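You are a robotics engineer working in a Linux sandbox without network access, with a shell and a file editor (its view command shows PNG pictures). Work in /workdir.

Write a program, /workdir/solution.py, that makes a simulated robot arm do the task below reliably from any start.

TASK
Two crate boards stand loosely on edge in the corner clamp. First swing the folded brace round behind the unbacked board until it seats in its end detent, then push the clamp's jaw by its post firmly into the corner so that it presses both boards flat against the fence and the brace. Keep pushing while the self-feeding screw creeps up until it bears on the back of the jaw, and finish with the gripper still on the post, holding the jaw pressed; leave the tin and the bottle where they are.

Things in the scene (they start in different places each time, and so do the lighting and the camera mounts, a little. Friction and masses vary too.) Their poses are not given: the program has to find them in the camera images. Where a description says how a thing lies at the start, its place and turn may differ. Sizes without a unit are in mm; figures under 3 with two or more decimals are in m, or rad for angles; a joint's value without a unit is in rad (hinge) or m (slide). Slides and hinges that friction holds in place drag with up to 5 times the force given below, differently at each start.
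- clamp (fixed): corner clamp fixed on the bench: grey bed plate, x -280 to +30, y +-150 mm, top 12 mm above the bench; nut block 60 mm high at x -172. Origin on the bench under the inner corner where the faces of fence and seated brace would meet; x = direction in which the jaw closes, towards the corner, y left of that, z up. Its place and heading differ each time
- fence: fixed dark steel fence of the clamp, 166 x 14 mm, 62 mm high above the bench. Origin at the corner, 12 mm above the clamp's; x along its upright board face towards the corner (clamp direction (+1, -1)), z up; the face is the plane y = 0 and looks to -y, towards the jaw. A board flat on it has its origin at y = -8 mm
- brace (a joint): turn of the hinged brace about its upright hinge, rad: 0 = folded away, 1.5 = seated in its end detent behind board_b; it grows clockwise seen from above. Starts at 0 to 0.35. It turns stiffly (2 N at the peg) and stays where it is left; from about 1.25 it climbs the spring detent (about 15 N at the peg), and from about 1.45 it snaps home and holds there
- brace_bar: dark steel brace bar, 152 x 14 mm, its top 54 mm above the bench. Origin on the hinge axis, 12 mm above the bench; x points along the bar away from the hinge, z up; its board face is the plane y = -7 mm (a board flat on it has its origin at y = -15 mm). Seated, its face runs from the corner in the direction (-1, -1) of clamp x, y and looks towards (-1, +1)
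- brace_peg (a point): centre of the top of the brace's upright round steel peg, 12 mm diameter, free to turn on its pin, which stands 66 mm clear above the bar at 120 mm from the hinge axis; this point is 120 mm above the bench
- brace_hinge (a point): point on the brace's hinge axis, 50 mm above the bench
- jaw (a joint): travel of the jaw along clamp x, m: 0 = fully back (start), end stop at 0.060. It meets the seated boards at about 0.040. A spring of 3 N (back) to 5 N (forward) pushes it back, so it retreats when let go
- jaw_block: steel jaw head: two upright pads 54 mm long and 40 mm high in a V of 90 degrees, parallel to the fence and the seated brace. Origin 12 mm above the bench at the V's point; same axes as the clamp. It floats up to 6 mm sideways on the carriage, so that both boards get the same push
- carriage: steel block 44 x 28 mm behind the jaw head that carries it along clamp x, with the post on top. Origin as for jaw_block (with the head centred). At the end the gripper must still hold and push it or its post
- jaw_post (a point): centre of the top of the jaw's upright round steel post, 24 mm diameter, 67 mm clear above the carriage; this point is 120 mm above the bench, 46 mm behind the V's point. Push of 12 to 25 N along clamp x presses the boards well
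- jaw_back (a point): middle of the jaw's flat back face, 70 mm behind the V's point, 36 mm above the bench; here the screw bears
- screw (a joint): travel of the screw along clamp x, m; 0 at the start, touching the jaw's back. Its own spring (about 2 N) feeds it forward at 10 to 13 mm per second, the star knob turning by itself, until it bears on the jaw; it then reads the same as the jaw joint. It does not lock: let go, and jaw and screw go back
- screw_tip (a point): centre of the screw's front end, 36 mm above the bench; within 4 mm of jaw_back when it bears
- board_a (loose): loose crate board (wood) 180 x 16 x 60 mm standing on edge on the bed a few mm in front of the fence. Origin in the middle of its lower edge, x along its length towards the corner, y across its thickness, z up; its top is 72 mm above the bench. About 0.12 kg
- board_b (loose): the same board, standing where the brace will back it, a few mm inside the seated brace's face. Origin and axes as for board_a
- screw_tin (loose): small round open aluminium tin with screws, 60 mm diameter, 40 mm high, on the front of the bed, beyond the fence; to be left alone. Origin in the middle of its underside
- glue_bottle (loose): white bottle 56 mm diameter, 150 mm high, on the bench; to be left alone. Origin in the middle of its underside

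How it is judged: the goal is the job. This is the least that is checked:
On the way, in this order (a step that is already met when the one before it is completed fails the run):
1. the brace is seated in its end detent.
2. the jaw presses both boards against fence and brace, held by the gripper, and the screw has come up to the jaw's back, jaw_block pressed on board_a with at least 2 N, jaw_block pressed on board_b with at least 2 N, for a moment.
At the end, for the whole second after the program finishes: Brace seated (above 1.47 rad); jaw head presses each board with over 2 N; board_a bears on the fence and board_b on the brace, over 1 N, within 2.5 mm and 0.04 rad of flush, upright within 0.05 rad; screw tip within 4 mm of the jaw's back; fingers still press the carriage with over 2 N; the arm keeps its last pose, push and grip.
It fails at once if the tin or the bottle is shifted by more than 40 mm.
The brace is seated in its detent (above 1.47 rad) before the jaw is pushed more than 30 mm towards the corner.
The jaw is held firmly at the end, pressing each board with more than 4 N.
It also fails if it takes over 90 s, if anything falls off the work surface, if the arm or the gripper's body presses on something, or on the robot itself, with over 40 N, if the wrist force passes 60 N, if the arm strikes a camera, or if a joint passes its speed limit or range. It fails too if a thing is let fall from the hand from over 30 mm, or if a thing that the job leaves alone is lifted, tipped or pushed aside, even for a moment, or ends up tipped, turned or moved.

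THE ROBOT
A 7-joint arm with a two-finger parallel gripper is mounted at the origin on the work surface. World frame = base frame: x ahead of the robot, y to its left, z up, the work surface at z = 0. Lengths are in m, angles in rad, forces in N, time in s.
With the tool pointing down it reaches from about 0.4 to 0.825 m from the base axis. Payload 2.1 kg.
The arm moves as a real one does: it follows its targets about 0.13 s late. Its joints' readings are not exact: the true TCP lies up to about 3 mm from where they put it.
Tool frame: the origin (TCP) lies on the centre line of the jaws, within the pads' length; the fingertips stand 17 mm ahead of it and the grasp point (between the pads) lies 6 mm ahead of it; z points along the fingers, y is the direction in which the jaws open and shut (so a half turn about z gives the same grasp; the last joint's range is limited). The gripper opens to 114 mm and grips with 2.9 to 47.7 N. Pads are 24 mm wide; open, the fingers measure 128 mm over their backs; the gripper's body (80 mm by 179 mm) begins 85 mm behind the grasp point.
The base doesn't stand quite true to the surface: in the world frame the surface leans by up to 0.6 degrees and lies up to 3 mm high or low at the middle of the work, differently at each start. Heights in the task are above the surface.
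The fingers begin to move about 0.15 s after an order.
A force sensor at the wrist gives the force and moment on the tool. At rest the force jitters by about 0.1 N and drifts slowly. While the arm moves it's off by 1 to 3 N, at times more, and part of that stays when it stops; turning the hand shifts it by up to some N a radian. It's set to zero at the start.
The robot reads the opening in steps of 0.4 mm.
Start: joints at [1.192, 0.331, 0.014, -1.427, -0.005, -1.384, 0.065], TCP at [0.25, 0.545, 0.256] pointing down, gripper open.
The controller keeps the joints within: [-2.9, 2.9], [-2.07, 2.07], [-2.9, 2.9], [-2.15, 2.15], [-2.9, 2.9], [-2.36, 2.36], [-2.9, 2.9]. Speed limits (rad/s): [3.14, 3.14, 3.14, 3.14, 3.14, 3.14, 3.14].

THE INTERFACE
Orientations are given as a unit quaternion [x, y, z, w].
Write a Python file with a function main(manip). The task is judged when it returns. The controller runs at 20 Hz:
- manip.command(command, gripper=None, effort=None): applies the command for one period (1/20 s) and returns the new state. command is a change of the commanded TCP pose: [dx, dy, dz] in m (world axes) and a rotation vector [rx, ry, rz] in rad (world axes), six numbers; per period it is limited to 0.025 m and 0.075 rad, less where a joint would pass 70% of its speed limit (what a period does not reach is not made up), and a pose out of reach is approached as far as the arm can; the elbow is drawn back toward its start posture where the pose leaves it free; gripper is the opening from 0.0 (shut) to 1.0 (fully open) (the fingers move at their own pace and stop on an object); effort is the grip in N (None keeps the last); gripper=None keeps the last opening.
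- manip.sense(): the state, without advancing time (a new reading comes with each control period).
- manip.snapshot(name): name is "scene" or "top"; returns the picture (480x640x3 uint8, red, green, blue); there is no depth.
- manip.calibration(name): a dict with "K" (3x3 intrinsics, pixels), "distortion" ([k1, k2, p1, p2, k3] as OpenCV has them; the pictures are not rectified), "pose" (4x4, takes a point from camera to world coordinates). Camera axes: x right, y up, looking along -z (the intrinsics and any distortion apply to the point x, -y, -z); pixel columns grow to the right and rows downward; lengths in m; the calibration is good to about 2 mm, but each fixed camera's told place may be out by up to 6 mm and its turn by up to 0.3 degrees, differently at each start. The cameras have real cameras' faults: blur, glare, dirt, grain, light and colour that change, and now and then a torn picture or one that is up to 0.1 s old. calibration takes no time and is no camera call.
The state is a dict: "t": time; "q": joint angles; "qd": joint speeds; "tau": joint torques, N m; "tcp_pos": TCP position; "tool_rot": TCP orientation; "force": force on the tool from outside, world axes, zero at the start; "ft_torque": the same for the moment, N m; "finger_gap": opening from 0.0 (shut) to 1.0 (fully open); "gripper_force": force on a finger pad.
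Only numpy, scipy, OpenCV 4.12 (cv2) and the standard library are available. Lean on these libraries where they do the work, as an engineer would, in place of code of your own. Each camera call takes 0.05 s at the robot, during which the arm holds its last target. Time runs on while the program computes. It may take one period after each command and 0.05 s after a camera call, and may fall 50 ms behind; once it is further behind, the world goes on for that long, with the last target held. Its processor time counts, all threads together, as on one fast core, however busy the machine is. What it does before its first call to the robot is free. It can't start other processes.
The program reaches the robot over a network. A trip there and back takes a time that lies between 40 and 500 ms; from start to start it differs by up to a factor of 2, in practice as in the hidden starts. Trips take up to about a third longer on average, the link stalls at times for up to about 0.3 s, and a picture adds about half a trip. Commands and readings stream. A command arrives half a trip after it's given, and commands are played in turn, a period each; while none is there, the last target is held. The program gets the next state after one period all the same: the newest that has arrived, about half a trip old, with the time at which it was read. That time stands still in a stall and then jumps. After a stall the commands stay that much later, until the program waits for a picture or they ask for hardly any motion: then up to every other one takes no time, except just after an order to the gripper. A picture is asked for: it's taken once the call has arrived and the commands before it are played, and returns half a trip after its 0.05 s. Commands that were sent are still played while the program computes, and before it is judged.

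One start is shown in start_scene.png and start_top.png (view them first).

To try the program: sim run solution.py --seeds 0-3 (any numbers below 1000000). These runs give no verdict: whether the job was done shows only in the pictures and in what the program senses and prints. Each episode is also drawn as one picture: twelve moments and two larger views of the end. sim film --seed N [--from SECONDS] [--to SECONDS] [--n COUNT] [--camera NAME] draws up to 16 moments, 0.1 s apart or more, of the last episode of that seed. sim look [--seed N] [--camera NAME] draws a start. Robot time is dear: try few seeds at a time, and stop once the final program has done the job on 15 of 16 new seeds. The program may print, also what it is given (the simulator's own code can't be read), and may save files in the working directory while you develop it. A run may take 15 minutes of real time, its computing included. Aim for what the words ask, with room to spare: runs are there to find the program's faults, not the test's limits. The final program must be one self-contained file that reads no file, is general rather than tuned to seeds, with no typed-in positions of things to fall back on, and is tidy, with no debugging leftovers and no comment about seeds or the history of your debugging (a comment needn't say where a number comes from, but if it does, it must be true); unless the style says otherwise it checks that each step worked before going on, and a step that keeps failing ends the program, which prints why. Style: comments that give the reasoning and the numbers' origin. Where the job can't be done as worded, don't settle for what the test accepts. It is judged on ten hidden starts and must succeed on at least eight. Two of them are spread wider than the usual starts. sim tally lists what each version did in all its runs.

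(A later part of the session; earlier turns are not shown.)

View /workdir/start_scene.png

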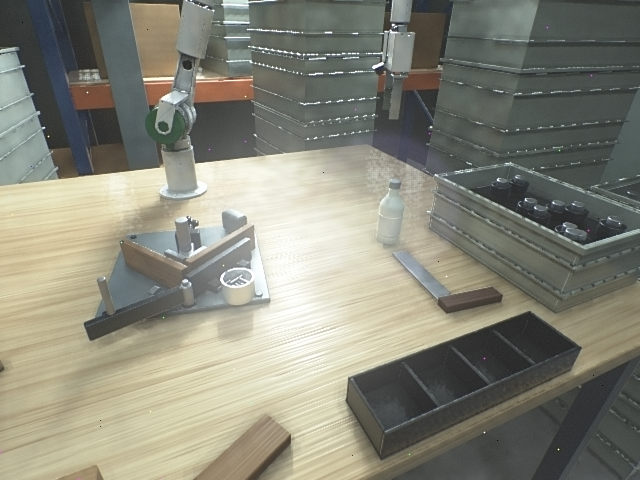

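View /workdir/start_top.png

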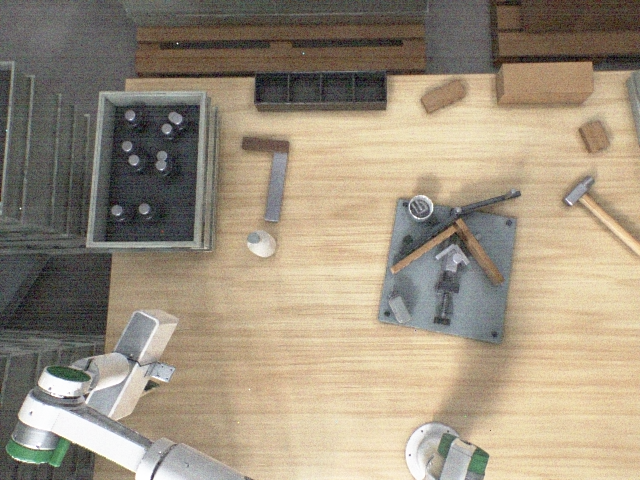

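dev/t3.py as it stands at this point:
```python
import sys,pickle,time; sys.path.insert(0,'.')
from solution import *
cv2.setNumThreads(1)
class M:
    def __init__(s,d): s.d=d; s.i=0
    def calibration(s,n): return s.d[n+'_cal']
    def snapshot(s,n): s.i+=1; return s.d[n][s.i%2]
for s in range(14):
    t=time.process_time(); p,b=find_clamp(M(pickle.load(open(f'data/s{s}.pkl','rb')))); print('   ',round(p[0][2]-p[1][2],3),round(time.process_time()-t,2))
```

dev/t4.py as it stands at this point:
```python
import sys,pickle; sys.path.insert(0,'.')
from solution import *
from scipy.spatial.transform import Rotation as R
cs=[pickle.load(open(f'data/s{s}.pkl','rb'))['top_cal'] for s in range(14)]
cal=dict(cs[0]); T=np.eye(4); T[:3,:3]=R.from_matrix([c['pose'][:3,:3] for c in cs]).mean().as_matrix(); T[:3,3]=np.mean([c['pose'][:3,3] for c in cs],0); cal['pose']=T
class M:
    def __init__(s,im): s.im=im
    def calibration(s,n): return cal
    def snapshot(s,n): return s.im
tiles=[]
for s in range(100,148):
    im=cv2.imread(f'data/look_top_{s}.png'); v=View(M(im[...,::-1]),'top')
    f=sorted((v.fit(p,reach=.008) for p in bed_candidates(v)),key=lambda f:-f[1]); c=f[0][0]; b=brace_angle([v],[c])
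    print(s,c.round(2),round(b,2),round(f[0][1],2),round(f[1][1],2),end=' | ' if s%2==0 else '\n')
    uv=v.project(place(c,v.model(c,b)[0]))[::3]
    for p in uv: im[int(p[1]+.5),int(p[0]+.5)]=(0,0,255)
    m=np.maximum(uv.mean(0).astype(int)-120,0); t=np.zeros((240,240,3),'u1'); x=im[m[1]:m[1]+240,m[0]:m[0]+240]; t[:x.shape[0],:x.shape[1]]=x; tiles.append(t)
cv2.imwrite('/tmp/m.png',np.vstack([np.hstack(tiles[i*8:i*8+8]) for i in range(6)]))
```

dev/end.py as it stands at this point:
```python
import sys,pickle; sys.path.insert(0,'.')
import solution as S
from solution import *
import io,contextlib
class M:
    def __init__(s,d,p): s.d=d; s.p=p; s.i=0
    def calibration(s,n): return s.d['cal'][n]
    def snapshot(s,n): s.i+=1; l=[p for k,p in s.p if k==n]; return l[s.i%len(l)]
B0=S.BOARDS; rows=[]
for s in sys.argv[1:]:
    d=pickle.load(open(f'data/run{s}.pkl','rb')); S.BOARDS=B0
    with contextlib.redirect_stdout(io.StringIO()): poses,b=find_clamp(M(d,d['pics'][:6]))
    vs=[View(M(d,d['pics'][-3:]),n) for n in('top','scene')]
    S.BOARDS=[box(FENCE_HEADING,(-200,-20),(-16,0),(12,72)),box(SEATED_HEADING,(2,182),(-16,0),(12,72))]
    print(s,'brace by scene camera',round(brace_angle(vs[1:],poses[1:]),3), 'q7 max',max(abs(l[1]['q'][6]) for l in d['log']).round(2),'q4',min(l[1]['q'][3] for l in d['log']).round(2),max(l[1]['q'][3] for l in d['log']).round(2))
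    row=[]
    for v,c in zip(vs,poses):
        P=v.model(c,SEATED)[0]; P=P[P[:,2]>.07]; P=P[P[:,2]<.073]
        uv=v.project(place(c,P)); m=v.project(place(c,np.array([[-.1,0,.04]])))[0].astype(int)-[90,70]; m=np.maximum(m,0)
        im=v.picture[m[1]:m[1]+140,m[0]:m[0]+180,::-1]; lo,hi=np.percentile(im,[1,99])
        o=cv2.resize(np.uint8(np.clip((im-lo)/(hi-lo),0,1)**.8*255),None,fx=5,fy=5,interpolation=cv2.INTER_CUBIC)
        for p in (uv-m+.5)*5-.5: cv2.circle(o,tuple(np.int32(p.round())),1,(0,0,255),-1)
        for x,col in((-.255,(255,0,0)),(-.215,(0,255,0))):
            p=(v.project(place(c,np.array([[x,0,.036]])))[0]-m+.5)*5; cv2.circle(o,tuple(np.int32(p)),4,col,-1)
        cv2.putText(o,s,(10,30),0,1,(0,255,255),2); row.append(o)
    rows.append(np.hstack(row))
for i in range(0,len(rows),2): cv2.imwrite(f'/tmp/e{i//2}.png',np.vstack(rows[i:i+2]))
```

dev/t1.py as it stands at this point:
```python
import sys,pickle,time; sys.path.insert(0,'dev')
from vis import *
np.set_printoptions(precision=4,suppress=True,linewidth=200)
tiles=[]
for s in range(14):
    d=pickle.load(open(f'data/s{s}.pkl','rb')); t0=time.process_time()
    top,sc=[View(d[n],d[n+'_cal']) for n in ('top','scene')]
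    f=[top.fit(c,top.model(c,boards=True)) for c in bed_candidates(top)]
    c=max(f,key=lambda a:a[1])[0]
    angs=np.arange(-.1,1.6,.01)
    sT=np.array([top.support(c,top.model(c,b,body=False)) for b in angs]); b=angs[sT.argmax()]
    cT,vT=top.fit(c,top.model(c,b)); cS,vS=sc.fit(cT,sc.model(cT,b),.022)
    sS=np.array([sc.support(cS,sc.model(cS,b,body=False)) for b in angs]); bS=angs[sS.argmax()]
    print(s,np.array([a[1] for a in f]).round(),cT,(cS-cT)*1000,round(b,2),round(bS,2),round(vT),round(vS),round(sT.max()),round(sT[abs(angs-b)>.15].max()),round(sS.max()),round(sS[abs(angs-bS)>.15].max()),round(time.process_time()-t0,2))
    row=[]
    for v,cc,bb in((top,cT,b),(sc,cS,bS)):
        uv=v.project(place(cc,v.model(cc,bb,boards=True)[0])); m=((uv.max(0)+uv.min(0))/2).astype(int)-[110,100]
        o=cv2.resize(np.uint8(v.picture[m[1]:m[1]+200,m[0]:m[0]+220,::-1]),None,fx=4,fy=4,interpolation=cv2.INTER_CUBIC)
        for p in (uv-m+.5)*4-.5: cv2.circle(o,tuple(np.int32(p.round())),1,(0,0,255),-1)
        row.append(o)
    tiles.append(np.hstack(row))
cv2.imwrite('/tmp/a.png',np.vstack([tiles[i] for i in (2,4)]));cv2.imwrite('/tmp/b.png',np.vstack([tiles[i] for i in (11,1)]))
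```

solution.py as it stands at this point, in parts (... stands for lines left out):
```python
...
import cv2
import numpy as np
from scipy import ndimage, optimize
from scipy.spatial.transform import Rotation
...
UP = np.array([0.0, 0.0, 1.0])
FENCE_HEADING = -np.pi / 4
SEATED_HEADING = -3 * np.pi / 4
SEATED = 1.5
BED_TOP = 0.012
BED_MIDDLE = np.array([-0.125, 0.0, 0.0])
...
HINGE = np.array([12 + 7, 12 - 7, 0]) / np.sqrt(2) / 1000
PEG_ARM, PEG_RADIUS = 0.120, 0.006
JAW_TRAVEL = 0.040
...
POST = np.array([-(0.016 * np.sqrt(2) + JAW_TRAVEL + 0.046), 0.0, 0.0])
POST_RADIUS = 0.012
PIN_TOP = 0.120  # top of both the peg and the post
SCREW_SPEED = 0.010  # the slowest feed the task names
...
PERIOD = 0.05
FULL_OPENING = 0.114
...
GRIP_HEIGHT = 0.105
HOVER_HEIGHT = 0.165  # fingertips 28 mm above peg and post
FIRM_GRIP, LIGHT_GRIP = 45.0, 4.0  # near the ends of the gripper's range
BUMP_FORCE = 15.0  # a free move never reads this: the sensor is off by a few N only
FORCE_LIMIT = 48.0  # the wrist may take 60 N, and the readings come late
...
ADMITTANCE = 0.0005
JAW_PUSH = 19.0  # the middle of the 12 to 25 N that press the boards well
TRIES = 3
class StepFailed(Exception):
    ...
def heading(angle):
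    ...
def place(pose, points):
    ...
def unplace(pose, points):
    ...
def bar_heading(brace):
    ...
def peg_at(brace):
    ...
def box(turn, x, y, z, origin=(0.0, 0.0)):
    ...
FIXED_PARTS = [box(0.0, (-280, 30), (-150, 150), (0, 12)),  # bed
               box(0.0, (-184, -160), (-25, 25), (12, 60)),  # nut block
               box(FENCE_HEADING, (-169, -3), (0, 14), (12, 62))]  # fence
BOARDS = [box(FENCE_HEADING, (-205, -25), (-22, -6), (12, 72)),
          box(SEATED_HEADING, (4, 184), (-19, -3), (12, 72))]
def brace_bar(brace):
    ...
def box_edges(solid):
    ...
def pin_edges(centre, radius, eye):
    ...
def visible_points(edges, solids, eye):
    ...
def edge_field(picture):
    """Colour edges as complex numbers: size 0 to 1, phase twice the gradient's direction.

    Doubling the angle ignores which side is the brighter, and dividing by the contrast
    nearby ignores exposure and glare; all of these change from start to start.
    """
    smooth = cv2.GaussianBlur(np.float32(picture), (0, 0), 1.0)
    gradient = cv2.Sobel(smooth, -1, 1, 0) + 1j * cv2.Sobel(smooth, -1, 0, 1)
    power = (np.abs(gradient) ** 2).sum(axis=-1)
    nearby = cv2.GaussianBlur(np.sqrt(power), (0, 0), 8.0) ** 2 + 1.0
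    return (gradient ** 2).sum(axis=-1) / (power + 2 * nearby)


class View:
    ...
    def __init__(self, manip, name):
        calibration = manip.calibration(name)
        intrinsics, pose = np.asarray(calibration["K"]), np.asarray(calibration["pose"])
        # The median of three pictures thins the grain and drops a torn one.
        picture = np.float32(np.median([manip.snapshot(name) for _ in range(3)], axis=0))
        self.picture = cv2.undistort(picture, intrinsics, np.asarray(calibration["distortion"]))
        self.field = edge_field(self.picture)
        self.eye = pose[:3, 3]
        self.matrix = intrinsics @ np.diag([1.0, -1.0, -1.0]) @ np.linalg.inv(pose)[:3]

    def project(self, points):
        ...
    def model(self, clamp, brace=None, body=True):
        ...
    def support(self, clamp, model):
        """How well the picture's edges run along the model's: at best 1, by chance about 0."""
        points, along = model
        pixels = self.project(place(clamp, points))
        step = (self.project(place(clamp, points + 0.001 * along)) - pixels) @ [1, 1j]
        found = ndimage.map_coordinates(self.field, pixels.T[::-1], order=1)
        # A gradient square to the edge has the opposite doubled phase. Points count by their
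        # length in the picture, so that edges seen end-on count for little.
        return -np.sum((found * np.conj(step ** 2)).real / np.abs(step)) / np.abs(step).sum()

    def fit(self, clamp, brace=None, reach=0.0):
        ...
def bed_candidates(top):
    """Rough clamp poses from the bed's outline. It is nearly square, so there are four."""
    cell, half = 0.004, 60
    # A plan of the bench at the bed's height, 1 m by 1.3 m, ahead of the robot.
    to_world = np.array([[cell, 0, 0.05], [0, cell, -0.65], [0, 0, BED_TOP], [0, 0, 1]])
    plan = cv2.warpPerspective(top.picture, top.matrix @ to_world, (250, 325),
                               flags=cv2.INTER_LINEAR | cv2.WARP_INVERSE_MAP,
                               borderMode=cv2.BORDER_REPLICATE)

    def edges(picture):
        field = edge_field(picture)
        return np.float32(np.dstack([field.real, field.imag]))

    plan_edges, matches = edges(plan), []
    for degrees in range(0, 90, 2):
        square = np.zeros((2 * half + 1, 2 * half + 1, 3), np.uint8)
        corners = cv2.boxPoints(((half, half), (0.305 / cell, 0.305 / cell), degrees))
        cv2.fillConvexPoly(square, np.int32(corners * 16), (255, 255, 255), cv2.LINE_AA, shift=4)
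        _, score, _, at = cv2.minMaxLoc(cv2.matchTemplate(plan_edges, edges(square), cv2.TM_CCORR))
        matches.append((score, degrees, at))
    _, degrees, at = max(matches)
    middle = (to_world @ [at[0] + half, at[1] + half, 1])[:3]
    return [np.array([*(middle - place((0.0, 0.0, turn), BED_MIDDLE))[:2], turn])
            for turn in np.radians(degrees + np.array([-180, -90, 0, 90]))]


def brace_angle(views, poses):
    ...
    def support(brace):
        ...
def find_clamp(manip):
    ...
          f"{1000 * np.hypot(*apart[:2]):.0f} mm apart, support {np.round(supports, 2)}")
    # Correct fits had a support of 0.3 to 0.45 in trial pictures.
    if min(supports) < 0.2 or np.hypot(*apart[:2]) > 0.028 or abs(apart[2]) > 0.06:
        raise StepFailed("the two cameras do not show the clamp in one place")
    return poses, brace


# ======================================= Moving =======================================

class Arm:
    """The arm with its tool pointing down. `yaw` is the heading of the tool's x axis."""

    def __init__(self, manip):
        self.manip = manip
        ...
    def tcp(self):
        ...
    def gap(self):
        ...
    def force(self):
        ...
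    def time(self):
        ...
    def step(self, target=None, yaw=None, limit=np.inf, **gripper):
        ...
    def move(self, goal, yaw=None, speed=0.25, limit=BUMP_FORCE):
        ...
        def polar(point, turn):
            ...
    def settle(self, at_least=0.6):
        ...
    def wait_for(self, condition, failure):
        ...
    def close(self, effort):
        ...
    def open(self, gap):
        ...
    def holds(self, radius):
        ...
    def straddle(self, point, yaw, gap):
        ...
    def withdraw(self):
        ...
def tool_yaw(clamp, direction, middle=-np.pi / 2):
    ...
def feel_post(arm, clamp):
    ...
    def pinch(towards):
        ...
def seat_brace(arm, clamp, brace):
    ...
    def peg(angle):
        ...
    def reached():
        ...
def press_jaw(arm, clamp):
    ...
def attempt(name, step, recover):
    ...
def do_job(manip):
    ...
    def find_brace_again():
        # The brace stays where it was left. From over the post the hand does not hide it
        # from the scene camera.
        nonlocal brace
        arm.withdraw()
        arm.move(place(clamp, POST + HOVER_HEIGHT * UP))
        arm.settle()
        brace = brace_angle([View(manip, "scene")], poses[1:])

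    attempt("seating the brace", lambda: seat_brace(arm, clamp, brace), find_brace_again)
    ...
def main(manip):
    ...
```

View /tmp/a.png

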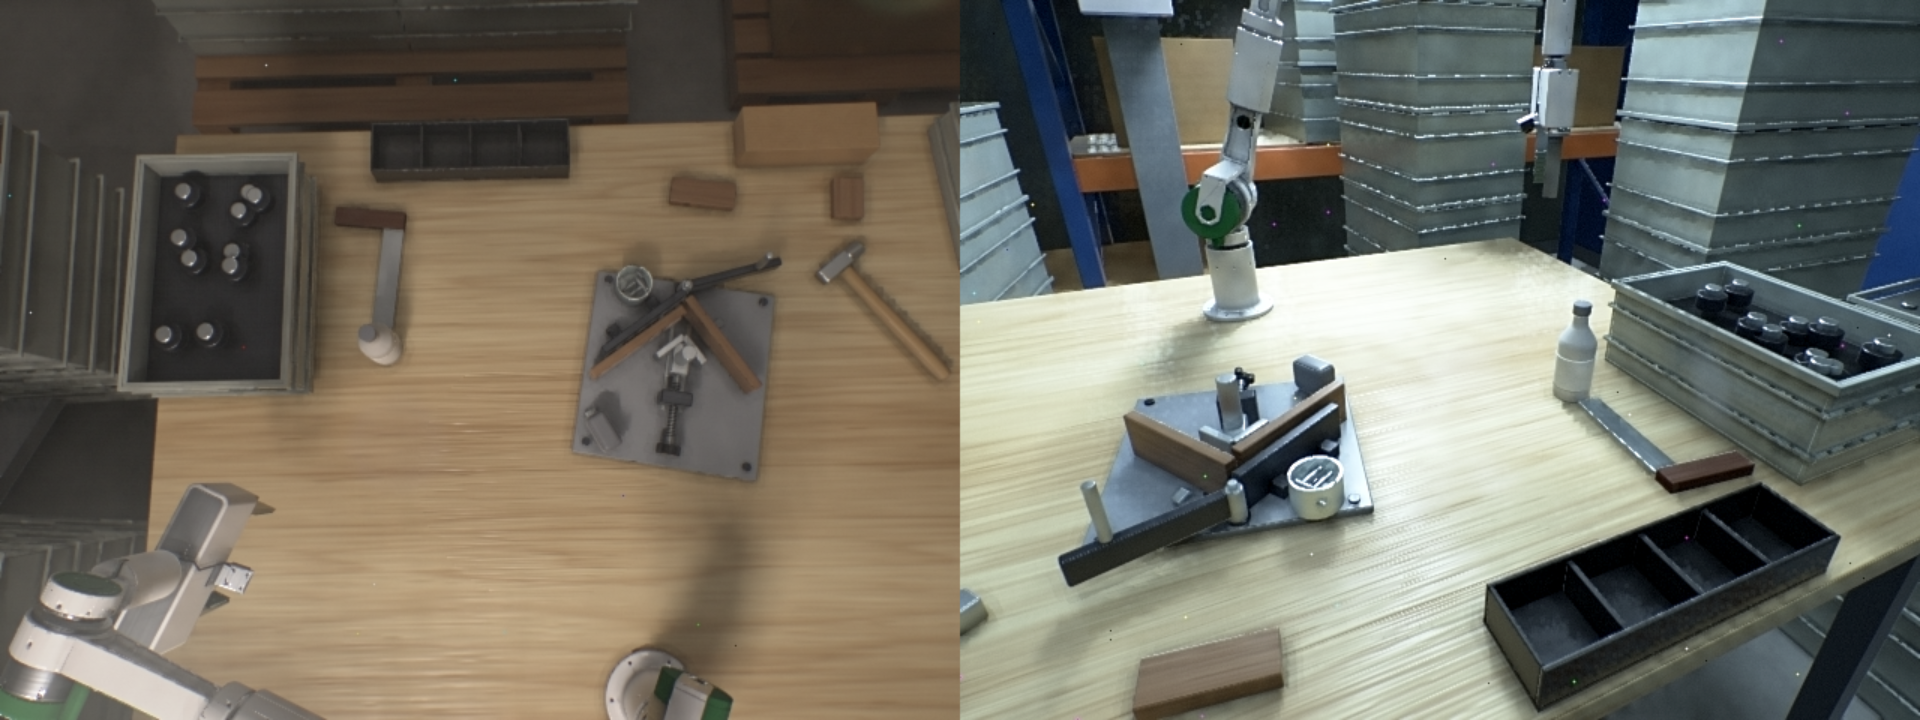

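```bash
cd /workdir; python3 - <<'E'
s=open('solution.py').read()
s=s.replace('''    nearby ignores exposure and glare; all of these change from start to start.
''','''    nearby ignores exposure and glare; all of these change from start to start. Taking off
    the local mean removes the bench's wood grain, which is edges all over.
''').replace('''    return (gradient ** 2).sum(axis=-1) / (power + 2 * nearby)
''','''    field = (gradient ** 2).sum(axis=-1) / (power + 2 * nearby)
    return field - ndimage.gaussian_filter(field, 8.0)
''').replace("Colour edges as complex numbers: size 0 to 1, phase","Colour edges as complex numbers: size up to about 1, phase").replace("at best 1, by chance about 0","at best about 1, by chance 0")
a=s.index("    _, degrees, at = max(matches)"); b=s.index("# ======================================= Moving")
s=s[:a]+'''    candidates = []
    for _ in range(3):
        _, degrees, at = max(matches)
        middle = (to_world @ [at[0] + half, at[1] + half, 1])[:3]
        candidates += [np.array([*(middle - place((0.0, 0.0, turn), BED_MIDDLE))[:2], turn])
                       for turn in np.radians(degrees + np.array([-180, -90, 0, 90]))]
        # Neighbouring turns tend to find the same place again.
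        matches = [match for match in matches if abs(match[1] - degrees) > 6]
    return candidates


def brace_angle(views, poses, highest):
    """The brace angle up to `highest` that the views, each with its clamp pose, support best."""
    def support(brace):
        return sum(view.support(pose, view.model(pose, brace, body=False))
                   for view, pose in zip(views, poses))

    rough = max(np.arange(0.0, highest + 0.02, 0.03), key=support)
    return max(rough + np.arange(-0.025, 0.026, 0.005), key=support)


def find_clamp(manip):
    """The clamp's pose as the top and as the scene camera see it, and the brace angle."""
    views = top, scene = View(manip, "top"), View(manip, "scene")
    top_fits = sorted((top.fit(pose, reach=0.008) for pose in bed_candidates(top)),
                      key=lambda fit: -fit[1])
    # The scene camera has a say among the best three. Each camera may be out by 6 mm and
    # 0.3 degrees, so the two may differ by about 2 cm.
    pairs = [(fit, scene.fit(fit[0], reach=0.024)) for fit in top_fits[:3]]
    poses = [pose for pose, _ in max(pairs, key=lambda pair: pair[0][1] + pair[1][1])]
    # Twice the task's range of starts; further round, board_b's edges could pass for the bar's.
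    brace = brace_angle(views, poses, highest=0.7)
    poses, supports = zip(*(view.fit(pose, brace) for view, pose in zip(views, poses)))
    apart = poses[0] - poses[1]
    print(f"seen: clamp at {np.mean(poses, axis=0).round(3)}, brace at {brace:.2f} rad, cameras "
          f"{1000 * np.hypot(*apart[:2]):.0f} mm apart, support {np.round(supports, 2)}")
    # Correct fits had a support of 0.3 to 0.45 in trial pictures.
    if min(supports) < 0.2 or np.hypot(*apart[:2]) > 0.028 or abs(apart[2]) > 0.06:
        raise StepFailed("the two cameras do not show the clamp in one place")
    return poses, brace


'''+s[b:]
s=s.replace('poses[1:])\n\n    attempt','poses[1:], highest=SEATED)\n\n    attempt')
s=s.replace('"""Rough clamp poses from the bed\'s outline. It is nearly square, so there are four."""','"""Rough clamp poses from the three best matches of the bed\'s nearly square outline."""')
open('solution.py','w').write(s)
E
sed -i 's/brace_angle(\[v\],\[c\])/brace_angle([v],[c],.7)/; s/for p in uv: im/for p in np.clip(uv,0,[638,478]): im/; s/^    print(s,c.round(2)/    print(s,int(np.argmin([np.abs(p-c).sum() for p in bed_candidates(v)]))\/\/4,c.round(2)/; s/round(f\[1\]\[1\],2)/round(max(x[1] for x in f if np.abs(x[0]-c).sum()>.1),2)/' dev/t4.py
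sed -i 's/poses\[1:\]),3)/poses[1:],1.53),3)/' dev/end.py
python3 dev/t4.py; python3 dev/t3.py
cat > dev/t5.py <<'E'
import sys,pickle; sys.path.insert(0,'.')
from solution import *
class M:
    def __init__(s,d): s.d=d; s.i=0
    def calibration(s,n): return s.d[n+'_cal']
    def snapshot(s,n): s.i+=1; return s.d[n][s.i%2]
for s in range(14):
    m=M(pickle.load(open(f'data/s{s}.pkl','rb'))); top,sc=View(m,'top'),View(m,'scene')
    f=sorted((top.fit(p,reach=.008) for p in bed_candidates(top)),key=lambda f:-f[1]); c=f[0][0]
    w=[x for x in f if np.abs(x[0]-c).sum()>.1][:4]
    print(s,'wrong',[(round(float(x[1]),2),round(float(sc.fit(x[0],reach=.024)[1]),2)) for x in w], 'scene-only brace', round(brace_angle([sc],[sc.fit(c,reach=.024)[0]],1.5),2))
E
python3 dev/t5.py
```

View /tmp/m.png

```text
100 0 [ 0.59 -0.06  0.19] 0.18 0.24 0.22 | 101 0 [0.62 0.13 0.03] 0.08 0.25 0.14
102 0 [ 0.56  0.17 -0.13] 0.21 0.24 0.17 | 103 0 [0.62 0.01 0.23] 0.26 0.21 0.17
104 0 [ 0.56  0.09 -0.26] 0.1 0.26 0.16 | 105 0 [0.6  0.22 0.03] 0.11 0.3 0.16
106 0 [ 0.62  0.03 -0.04] 0.3 0.24 0.15 | 107 0 [ 0.58 -0.12 -0.04] 0.14 0.23 0.15
108 0 [ 0.63 -0.05 -0.07] 0.06 0.25 0.19 | 109 0 [ 0.57  0.07 -0.08] 0.18 0.26 0.15
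110 0 [ 0.59  0.15 -0.21] 0.08 0.3 0.14 | 111 0 [ 0.57 -0.01  0.2 ] 0.02 0.29 0.19
112 0 [ 0.61  0.1  -0.25] 0.01 0.19 0.15 | 113 0 [ 0.58 -0.12  0.06] 0.13 0.26 0.19
114 0 [0.55 0.03 0.08] 0.1 0.23 0.15 | 115 0 [0.55 0.01 0.21] -0.02 0.26 0.18
116 0 [0.6  0.11 0.28] 0.15 0.25 0.13 | 117 0 [ 0.54 -0.08 -0.08] 0.14 0.27 0.18
118 0 [ 0.59 -0.01  0.03] 0.1 0.23 0.17 | 119 0 [ 0.53  0.09 -0.19] 0.24 0.28 0.16
120 0 [0.62 0.01 0.11] 0.18 0.22 0.17 | 121 0 [ 0.58 -0.08  0.06] 0.18 0.28 0.22
122 0 [ 0.66  0.05 -0.17] 0.26 0.24 0.15 | 123 0 [ 0.55 -0.15 -0.18] 0.08 0.25 0.2
124 0 [0.6  0.16 0.15] 0.18 0.28 0.15 | 125 0 [ 0.56 -0.01 -0.22] 0.0 0.27 0.14
126 1 [ 0.63  0.09 -0.02] 0.03 0.25 0.14 | 127 0 [ 0.56 -0.09  0.27] 0.1 0.24 0.16
128 0 [ 0.61 -0.04 -0.3 ] 0.22 0.28 0.17 | 129 0 [ 0.57 -0.09  0.22] 0.24 0.23 0.16
130 0 [ 0.52 -0.13 -0.08] 0.22 0.23 0.2 | 131 0 [ 0.6   0.02 -0.19] 0.01 0.25 0.15
132 0 [0.6  0.04 0.27] 0.3 0.27 0.18 | 133 0 [ 0.59 -0.05  0.12] 0.1 0.23 0.2
134 0 [0.58 0.04 0.17] 0.06 0.22 0.14 | 135 0 [ 0.54 -0.14  0.32] 0.1 0.22 0.15
136 0 [0.59 0.05 0.26] 0.02 0.27 0.19 | 137 0 [ 0.59 -0.02  0.19] 0.21 0.31 0.21
138 0 [ 0.61 -0.   -0.02] 0.27 0.26 0.18 | 139 0 [ 0.55 -0.06 -0.15] 0.11 0.26 0.18
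140 0 [ 0.55  0.17 -0.19] 0.18 0.29 0.16 | 141 0 [ 0.58 -0.03 -0.2 ] 0.12 0.24 0.17
142 0 [ 0.59 -0.04 -0.14] 0.16 0.25 0.2 | 143 0 [0.6  0.16 0.1 ] 0.22 0.27 0.14
144 0 [ 0.62  0.02 -0.22] 0.1 0.31 0.19 | 145 2 [ 0.62 -0.09 -0.15] 0.27 0.23 0.16
146 0 [ 0.6  -0.06 -0.08] 0.28 0.25 0.17 | 147 0 [0.61 0.17 0.05] 0.24 0.29 0.17
seen: clamp at [ 0.653  0.053 -0.285], brace at 0.28 rad, cameras 7 mm apart, support [0.24 0.29]
    0.009 1.04
seen: clamp at [0.574 0.185 0.269], brace at 0.10 rad, cameras 16 mm apart, support [0.28 0.28]
    -0.009 1.02
seen: clamp at [ 0.604 -0.047 -0.242], brace at 0.19 rad, cameras 2 mm apart, support [0.25 0.3 ]
    -0.006 1.04
seen: clamp at [ 0.601 -0.111  0.217], brace at 0.31 rad, cameras 10 mm apart, support [0.21 0.25]
    0.011 1.02
seen: clamp at [ 0.6    0.083 -0.012], brace at 0.08 rad, cameras 8 mm apart, support [0.27 0.32]
    -0.001 1.0
seen: clamp at [ 0.541  0.16  -0.129], brace at -0.01 rad, cameras 4 mm apart, support [0.28 0.27]
    -0.009 1.01
seen: clamp at [ 0.648  0.091 -0.079], brace at 0.31 rad, cameras 3 mm apart, support [0.26 0.27]
    0.0 0.99
seen: clamp at [ 0.605  0.168 -0.165], brace at 0.08 rad, cameras 5 mm apart, support [0.28 0.28]
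    0.008 0.99
seen: clamp at [0.623 0.078 0.162], brace at 0.27 rad, cameras 12 mm apart, support [0.25 0.27]
    0.009 0.97
seen: clamp at [ 0.604  0.035 -0.252], brace at 0.30 rad, cameras 7 mm apart, support [0.24 0.32]
    -0.004 0.93
seen: clamp at [ 0.544  0.123 -0.065], brace at 0.10 rad, cameras 4 mm apart, support [0.29 0.28]
    -0.001 0.93
seen: clamp at [ 0.645  0.076 -0.281], brace at 0.04 rad, cameras 11 mm apart, support [0.23 0.31]
    -0.011 0.92
seen: clamp at [0.634 0.024 0.163], brace at 0.30 rad, cameras 7 mm apart, support [0.27 0.21]
    0.001 0.95
seen: clamp at [ 0.582  0.125 -0.014], brace at 0.04 rad, cameras 8 mm apart, support [0.27 0.29]
    -0.0 0.96
0 wrong [(0.14, 0.08), (0.13, 0.09), (0.1, 0.04), (0.1, 0.09)] scene-only brace 0.28
1 wrong [(0.13, 0.1), (0.12, 0.11), (0.11, 0.1), (0.09, 0.07)] scene-only brace 0.1
2 wrong [(0.14, 0.1), (0.13, 0.07), (0.13, 0.08), (0.12, 0.02)] scene-only brace 0.18
3 wrong [(0.17, 0.09), (0.14, 0.08), (0.14, 0.07), (0.11, 0.02)] scene-only brace 0.32
4 wrong [(0.12, 0.1), (0.12, 0.12), (0.12, 0.09), (0.12, 0.09)] scene-only brace 0.1
5 wrong [(0.19, 0.11), (0.16, 0.11), (0.13, 0.09), (0.11, 0.03)] scene-only brace -0.01
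6 wrong [(0.13, 0.06), (0.12, 0.08), (0.12, 0.08), (0.12, 0.07)] scene-only brace 0.32
7 wrong [(0.16, 0.1), (0.15, 0.1), (0.15, 0.12), (0.11, 0.04)] scene-only brace 0.1
8 wrong [(0.17, 0.11), (0.16, 0.11), (0.14, 0.11), (0.11, 0.03)] scene-only brace 0.28
9 wrong [(0.11, 0.08), (0.11, 0.12), (0.11, 0.02), (0.1, 0.1)] scene-only brace 0.3
10 wrong [(0.16, 0.1), (0.16, 0.1), (0.14, 0.13), (0.14, 0.13)] scene-only brace 0.08
11 wrong [(0.12, 0.07), (0.11, 0.12), (0.11, 0.11), (0.08, 0.02)] scene-only brace 0.04
12 wrong [(0.18, 0.11), (0.16, 0.09), (0.15, 0.08), (0.1, 0.01)] scene-only brace 0.31
13 wrong [(0.14, 0.12), (0.14, 0.12), (0.13, 0.12), (0.13, 0.12)] scene-only brace 0.04
```

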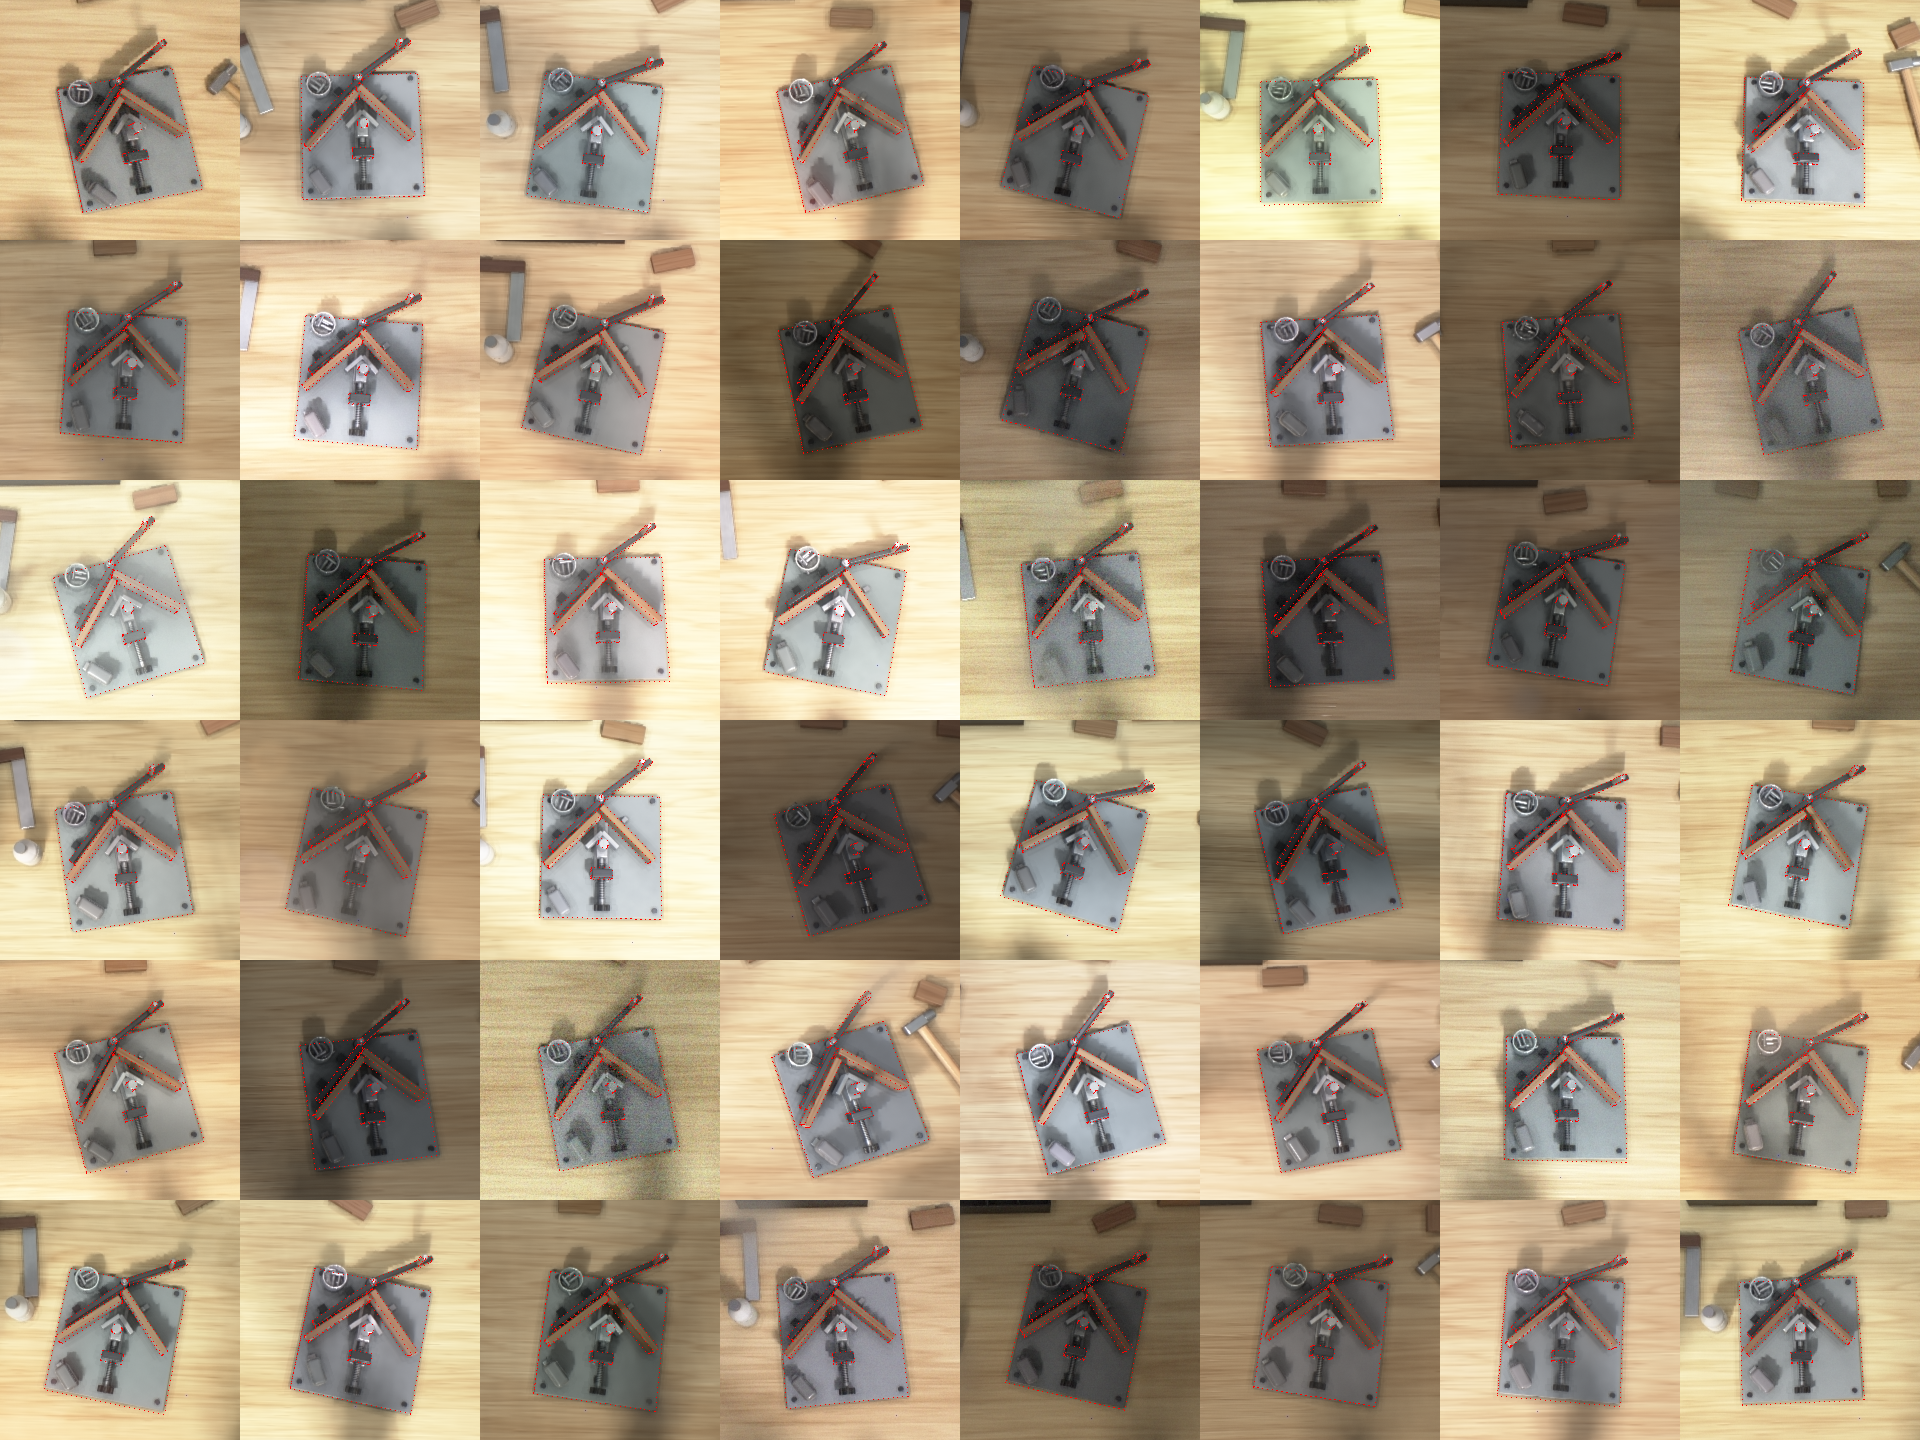

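```bash
cd /workdir; cat > dev/t6.py <<'E'
exec(open('dev/t4.py').read().split('tiles=[]')[0])
import solution as S, inspect
src=inspect.getsource(S.bed_candidates).replace("    candidates = []","    return plan,plan_edges,matches\n    candidates = []"); exec(src.replace('bed_candidates','bc'))
rat=[]
for s in range(100,148):
    im=cv2.imread(f'data/look_top_{s}.png'); v=View(M(im[...,::-1]),'top'); plan,pe,m=bc(v)
    m.sort(reverse=True); o=[x for x in m if np.hypot(*np.subtract(x[2],m[0][2]))>12]
    rat.append((s,round(m[0][0]),round(o[0][0]) if o else 0))
    if s==145:
        print(m[:8]); cv2.imwrite('/tmp/a.png',cv2.resize(np.hstack([np.uint8(plan[...,::-1]),np.uint8(np.clip(np.dstack([pe[...,0]]*3)*200+128,0,255))]),None,fx=3,fy=3))
print(rat)
E
python3 dev/t6.py
```

View /tmp/a.png

```text
[(292.9833068847656, 84, (51, 6)), (288.0177917480469, 86, (51, 6)), (281.7537841796875, 82, (51, 84)), (274.134765625, 80, (52, 84)), (237.57058715820312, 88, (51, 6)), (235.12718200683594, 78, (51, 84)), (214.26478576660156, 2, (124, 88)), (202.3989715576172, 0, (97, 158))]
[(100, 373, 221), (101, 331, 255), (102, 349, 195), (103, 336, 229), (104, 367, 219), (105, 369, 217), (106, 330, 197), (107, 333, 164), (108, 393, 209), (109, 324, 194), (110, 387, 244), (111, 385, 223), (112, 310, 206), (113, 362, 215), (114, 363, 219), (115, 344, 208), (116, 343, 219), (117, 335, 209), (118, 305, 211), (119, 368, 225), (120, 326, 209), (121, 397, 251), (122, 338, 189), (123, 338, 204), (124, 321, 216), (125, 373, 213), (126, 368, 208), (127, 381, 227), (128, 361, 208), (129, 322, 253), (130, 323, 193), (131, 324, 200), (132, 359, 237), (133, 343, 258), (134, 333, 225), (135, 363, 226), (136, 353, 218), (137, 416, 226), (138, 326, 206), (139, 353, 225), (140, 359, 207), (141, 347, 226), (142, 314, 203), (143, 351, 217), (144, 420, 226), (145, 293, 282), (146, 320, 226), (147, 350, 206)]
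```

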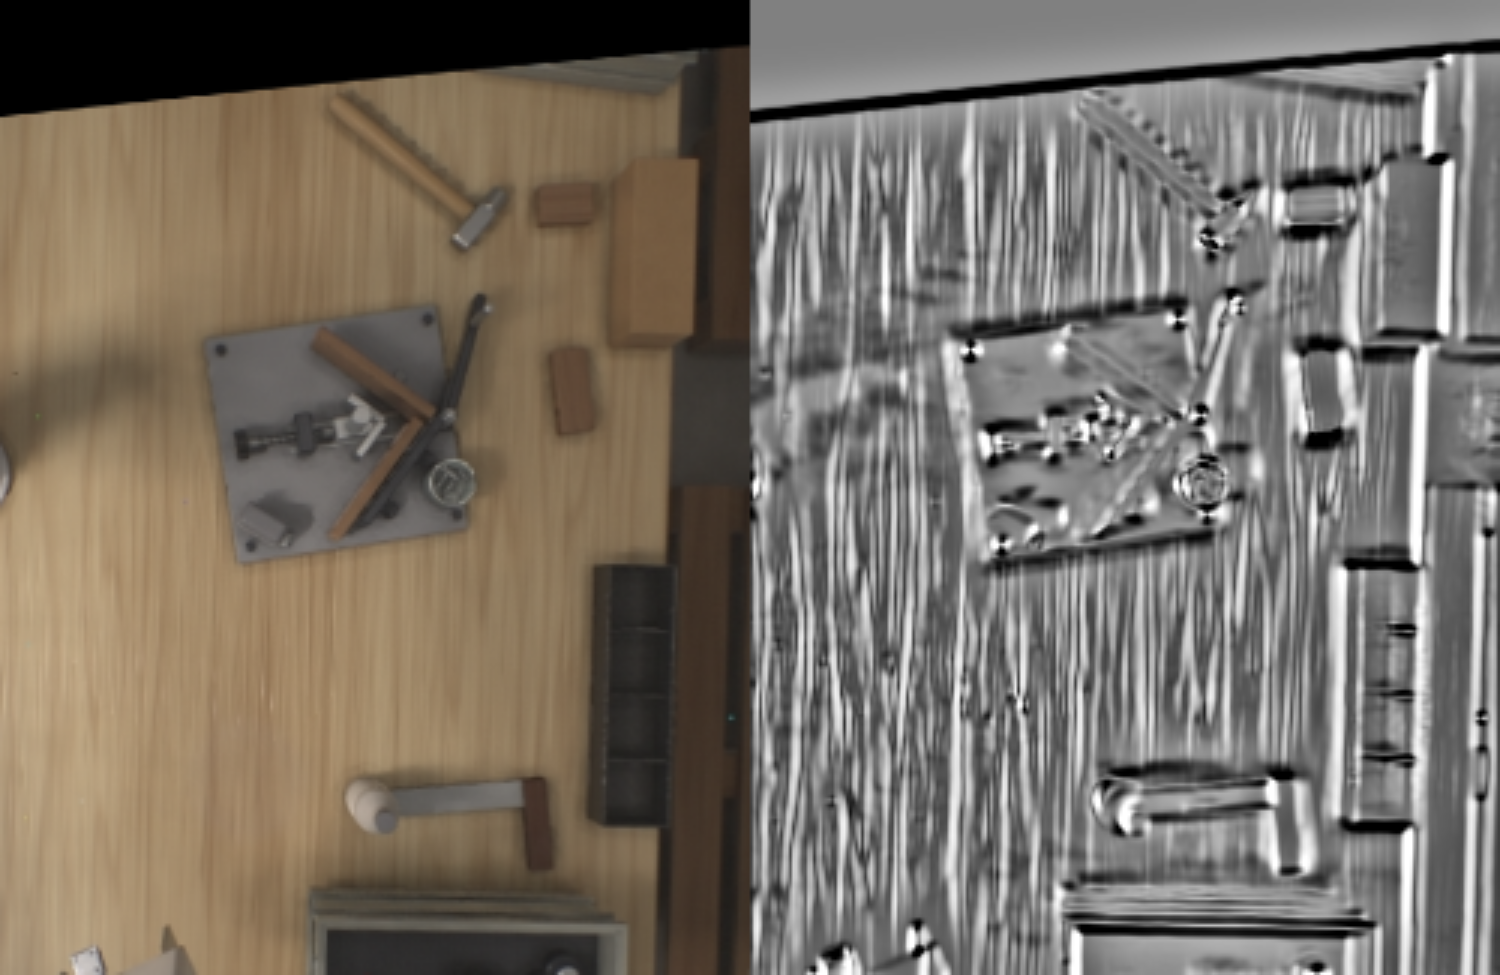

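```bash
cd /workdir; python3 - <<'E'
s=open('solution.py').read()
s=s.replace('''        self.picture = cv2.undistort(picture, intrinsics, np.asarray(calibration["distortion"]))
''','''        maps = cv2.initUndistortRectifyMap(intrinsics, np.asarray(calibration["distortion"]), None,
                                           intrinsics, picture.shape[1::-1], cv2.CV_32FC1)
        # The rim is continued outwards, since a black border would count as an edge.
        self.picture = cv2.remap(picture, *maps, cv2.INTER_LINEAR, borderMode=cv2.BORDER_REPLICATE)
''')
s=s.replace('''    candidates = []
    for _ in range(3):
        _, degrees, at = max(matches)
''','''    candidates = []
    while matches and len(candidates) < 3 * 4:
        _, degrees, at = max(matches)
''').replace('''        matches = [match for match in matches if abs(match[1] - degrees) > 6]
''','''        matches = [match for match in matches if np.hypot(*np.subtract(match[2], at)) > 3]
''').replace('''    # Correct fits had a support of 0.3 to 0.45 in trial pictures.
    if min(supports) < 0.2 or''','''    # In trial pictures the mean support was 0.23 or more for right fits, at most 0.15 for wrong.
    if np.mean(supports) < 0.17 or''')
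open('solution.py','w').write(s)
E
sed -i 's/^    if s==145/    if 0/' dev/t6.py; python3 dev/t6.py; python3 dev/t4.py; python3 dev/t3.py | grep seen; python3 dev/t5.py; awk 'length>100' solution.py; python3 -m pyflakes solution.py
```

```text
[(100, 373, 234), (101, 331, 187), (102, 349, 206), (103, 336, 229), (104, 367, 205), (105, 369, 149), (106, 330, 190), (107, 333, 164), (108, 393, 209), (109, 324, 211), (110, 387, 244), (111, 385, 222), (112, 310, 173), (113, 362, 146), (114, 363, 190), (115, 344, 209), (116, 343, 190), (117, 335, 227), (118, 305, 162), (119, 368, 219), (120, 326, 194), (121, 397, 199), (122, 338, 189), (123, 338, 204), (124, 321, 185), (125, 373, 213), (126, 368, 161), (127, 381, 227), (128, 361, 206), (129, 322, 253), (130, 323, 193), (131, 324, 200), (132, 359, 237), (133, 343, 258), (134, 333, 179), (135, 363, 222), (136, 353, 184), (137, 416, 180), (138, 326, 157), (139, 353, 228), (140, 359, 184), (141, 347, 226), (142, 314, 203), (143, 351, 195), (144, 420, 174), (145, 282, 214), (146, 320, 226), (147, 350, 132)]
100 0 [ 0.59 -0.06  0.19] 0.18 0.24 0.22 | 101 0 [0.62 0.13 0.03] 0.08 0.25 0.14
102 0 [ 0.56  0.17 -0.13] 0.21 0.24 0.17 | 103 0 [0.62 0.   0.23] 0.25 0.22 0.19
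104 0 [ 0.56  0.09 -0.26] 0.1 0.26 0.16 | 105 0 [0.6  0.22 0.03] 0.11 0.3 0.16
106 0 [ 0.62  0.03 -0.04] 0.3 0.24 0.15 | 107 0 [ 0.58 -0.12 -0.04] 0.14 0.23 0.15
108 0 [ 0.63 -0.05 -0.07] 0.06 0.25 0.19 | 109 0 [ 0.57  0.07 -0.08] 0.18 0.26 0.15
110 0 [ 0.59  0.15 -0.21] 0.08 0.3 0.14 | 111 0 [ 0.57 -0.01  0.2 ] 0.02 0.29 0.19
112 0 [ 0.61  0.1  -0.25] 0.01 0.19 0.15 | 113 0 [ 0.58 -0.12  0.06] 0.13 0.26 0.19
114 0 [0.55 0.03 0.08] 0.1 0.23 0.15 | 115 0 [0.55 0.01 0.21] -0.02 0.26 0.18
116 0 [0.6  0.11 0.28] 0.15 0.25 0.13 | 117 0 [ 0.54 -0.08 -0.08] 0.14 0.27 0.17
118 0 [ 0.59 -0.01  0.02] 0.1 0.23 0.17 | 119 0 [ 0.53  0.09 -0.19] 0.24 0.28 0.16
120 0 [0.62 0.01 0.11] 0.18 0.22 0.17 | 121 0 [ 0.58 -0.08  0.06] 0.18 0.28 0.22
122 0 [ 0.66  0.05 -0.17] 0.26 0.24 0.15 | 123 0 [ 0.55 -0.15 -0.18] 0.08 0.25 0.2
124 0 [0.6  0.16 0.15] 0.18 0.28 0.15 | 125 0 [ 0.56 -0.01 -0.22] 0.0 0.27 0.14
126 0 [ 0.63  0.09 -0.02] 0.03 0.25 0.14 | 127 0 [ 0.56 -0.09  0.26] 0.09 0.24 0.16
128 0 [ 0.61 -0.04 -0.3 ] 0.22 0.28 0.17 | 129 0 [ 0.57 -0.09  0.22] 0.24 0.23 0.16
130 0 [ 0.52 -0.13 -0.08] 0.22 0.23 0.2 | 131 0 [ 0.6   0.02 -0.19] 0.01 0.25 0.15
132 0 [0.6  0.04 0.27] 0.3 0.27 0.18 | 133 0 [ 0.59 -0.05  0.12] 0.1 0.23 0.2
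134 0 [0.58 0.04 0.17] 0.06 0.22 0.14 | 135 0 [ 0.54 -0.14  0.32] 0.1 0.22 0.15
136 0 [0.59 0.05 0.26] 0.02 0.27 0.19 | 137 0 [ 0.59 -0.02  0.19] 0.21 0.31 0.21
138 0 [ 0.62 -0.   -0.02] 0.27 0.26 0.18 | 139 0 [ 0.55 -0.06 -0.15] 0.11 0.26 0.18
140 0 [ 0.55  0.17 -0.19] 0.18 0.29 0.16 | 141 0 [ 0.58 -0.03 -0.2 ] 0.12 0.24 0.17
142 0 [ 0.59 -0.04 -0.14] 0.16 0.25 0.2 | 143 0 [0.6  0.16 0.1 ] 0.22 0.27 0.14
144 0 [ 0.62  0.02 -0.22] 0.1 0.31 0.19 | 145 0 [ 0.62 -0.09 -0.15] 0.27 0.23 0.16
146 0 [ 0.6  -0.06 -0.08] 0.28 0.25 0.17 | 147 0 [0.61 0.17 0.05] 0.24 0.29 0.18
seen: clamp at [ 0.653  0.053 -0.285], brace at 0.28 rad, cameras 7 mm apart, support [0.24 0.29]
seen: clamp at [0.574 0.185 0.269], brace at 0.10 rad, cameras 16 mm apart, support [0.28 0.28]
seen: clamp at [ 0.604 -0.047 -0.242], brace at 0.19 rad, cameras 2 mm apart, support [0.25 0.3 ]
seen: clamp at [ 0.601 -0.111  0.217], brace at 0.31 rad, cameras 10 mm apart, support [0.21 0.25]
seen: clamp at [ 0.6    0.083 -0.012], brace at 0.08 rad, cameras 8 mm apart, support [0.27 0.32]
seen: clamp at [ 0.541  0.16  -0.129], brace at -0.01 rad, cameras 4 mm apart, support [0.28 0.27]
seen: clamp at [ 0.648  0.091 -0.079], brace at 0.31 rad, cameras 3 mm apart, support [0.26 0.27]
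seen: clamp at [ 0.605  0.168 -0.165], brace at 0.08 rad, cameras 5 mm apart, support [0.28 0.28]
seen: clamp at [0.623 0.078 0.162], brace at 0.27 rad, cameras 12 mm apart, support [0.25 0.27]
seen: clamp at [ 0.604  0.035 -0.252], brace at 0.30 rad, cameras 7 mm apart, support [0.24 0.32]
seen: clamp at [ 0.545  0.123 -0.065], brace at 0.10 rad, cameras 4 mm apart, support [0.29 0.28]
seen: clamp at [ 0.645  0.076 -0.281], brace at 0.04 rad, cameras 11 mm apart, support [0.23 0.31]
seen: clamp at [0.634 0.024 0.163], brace at 0.30 rad, cameras 7 mm apart, support [0.27 0.21]
seen: clamp at [ 0.582  0.125 -0.014], brace at 0.04 rad, cameras 8 mm apart, support [0.27 0.29]
0 wrong [(0.14, 0.08), (0.13, 0.09), (0.1, 0.09), (0.09, 0.04)] scene-only brace 0.28
1 wrong [(0.13, 0.1), (0.12, 0.11), (0.11, 0.1), (0.09, 0.07)] scene-only brace 0.1
2 wrong [(0.14, 0.1), (0.13, 0.07), (0.13, 0.08), (0.12, 0.02)] scene-only brace 0.18
3 wrong [(0.17, 0.09), (0.14, 0.08), (0.14, 0.07), (0.11, 0.02)] scene-only brace 0.32
4 wrong [(0.12, 0.12), (0.12, 0.09), (0.1, 0.14), (0.08, 0.01)] scene-only brace 0.1
5 wrong [(0.19, 0.11), (0.16, 0.11), (0.13, 0.09), (0.11, 0.03)] scene-only brace -0.01
6 wrong [(0.12, 0.08), (0.12, 0.07), (0.11, 0.05), (0.11, 0.07)] scene-only brace 0.32
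7 wrong [(0.16, 0.1), (0.15, 0.1), (0.15, 0.12), (0.12, 0.06)] scene-only brace 0.1
8 wrong [(0.17, 0.11), (0.16, 0.11), (0.14, 0.11), (0.11, 0.03)] scene-only brace 0.28
9 wrong [(0.11, 0.08), (0.11, 0.12), (0.11, 0.02), (0.1, 0.1)] scene-only brace 0.3
10 wrong [(0.16, 0.1), (0.14, 0.13), (0.14, 0.13), (0.08, 0.01)] scene-only brace 0.08
11 wrong [(0.12, 0.07), (0.11, 0.12), (0.11, 0.11), (0.08, 0.02)] scene-only brace 0.04
12 wrong [(0.18, 0.11), (0.17, 0.11), (0.16, 0.09), (0.15, 0.08)] scene-only brace 0.31
13 wrong [(0.14, 0.12), (0.13, 0.12), (0.12, 0.13), (0.08, 0.05)] scene-only brace 0.04
        duration = max(np.linalg.norm(goal - self.target) / speed, abs(end[3] - start[3]) / 1.3, 0.2)
```

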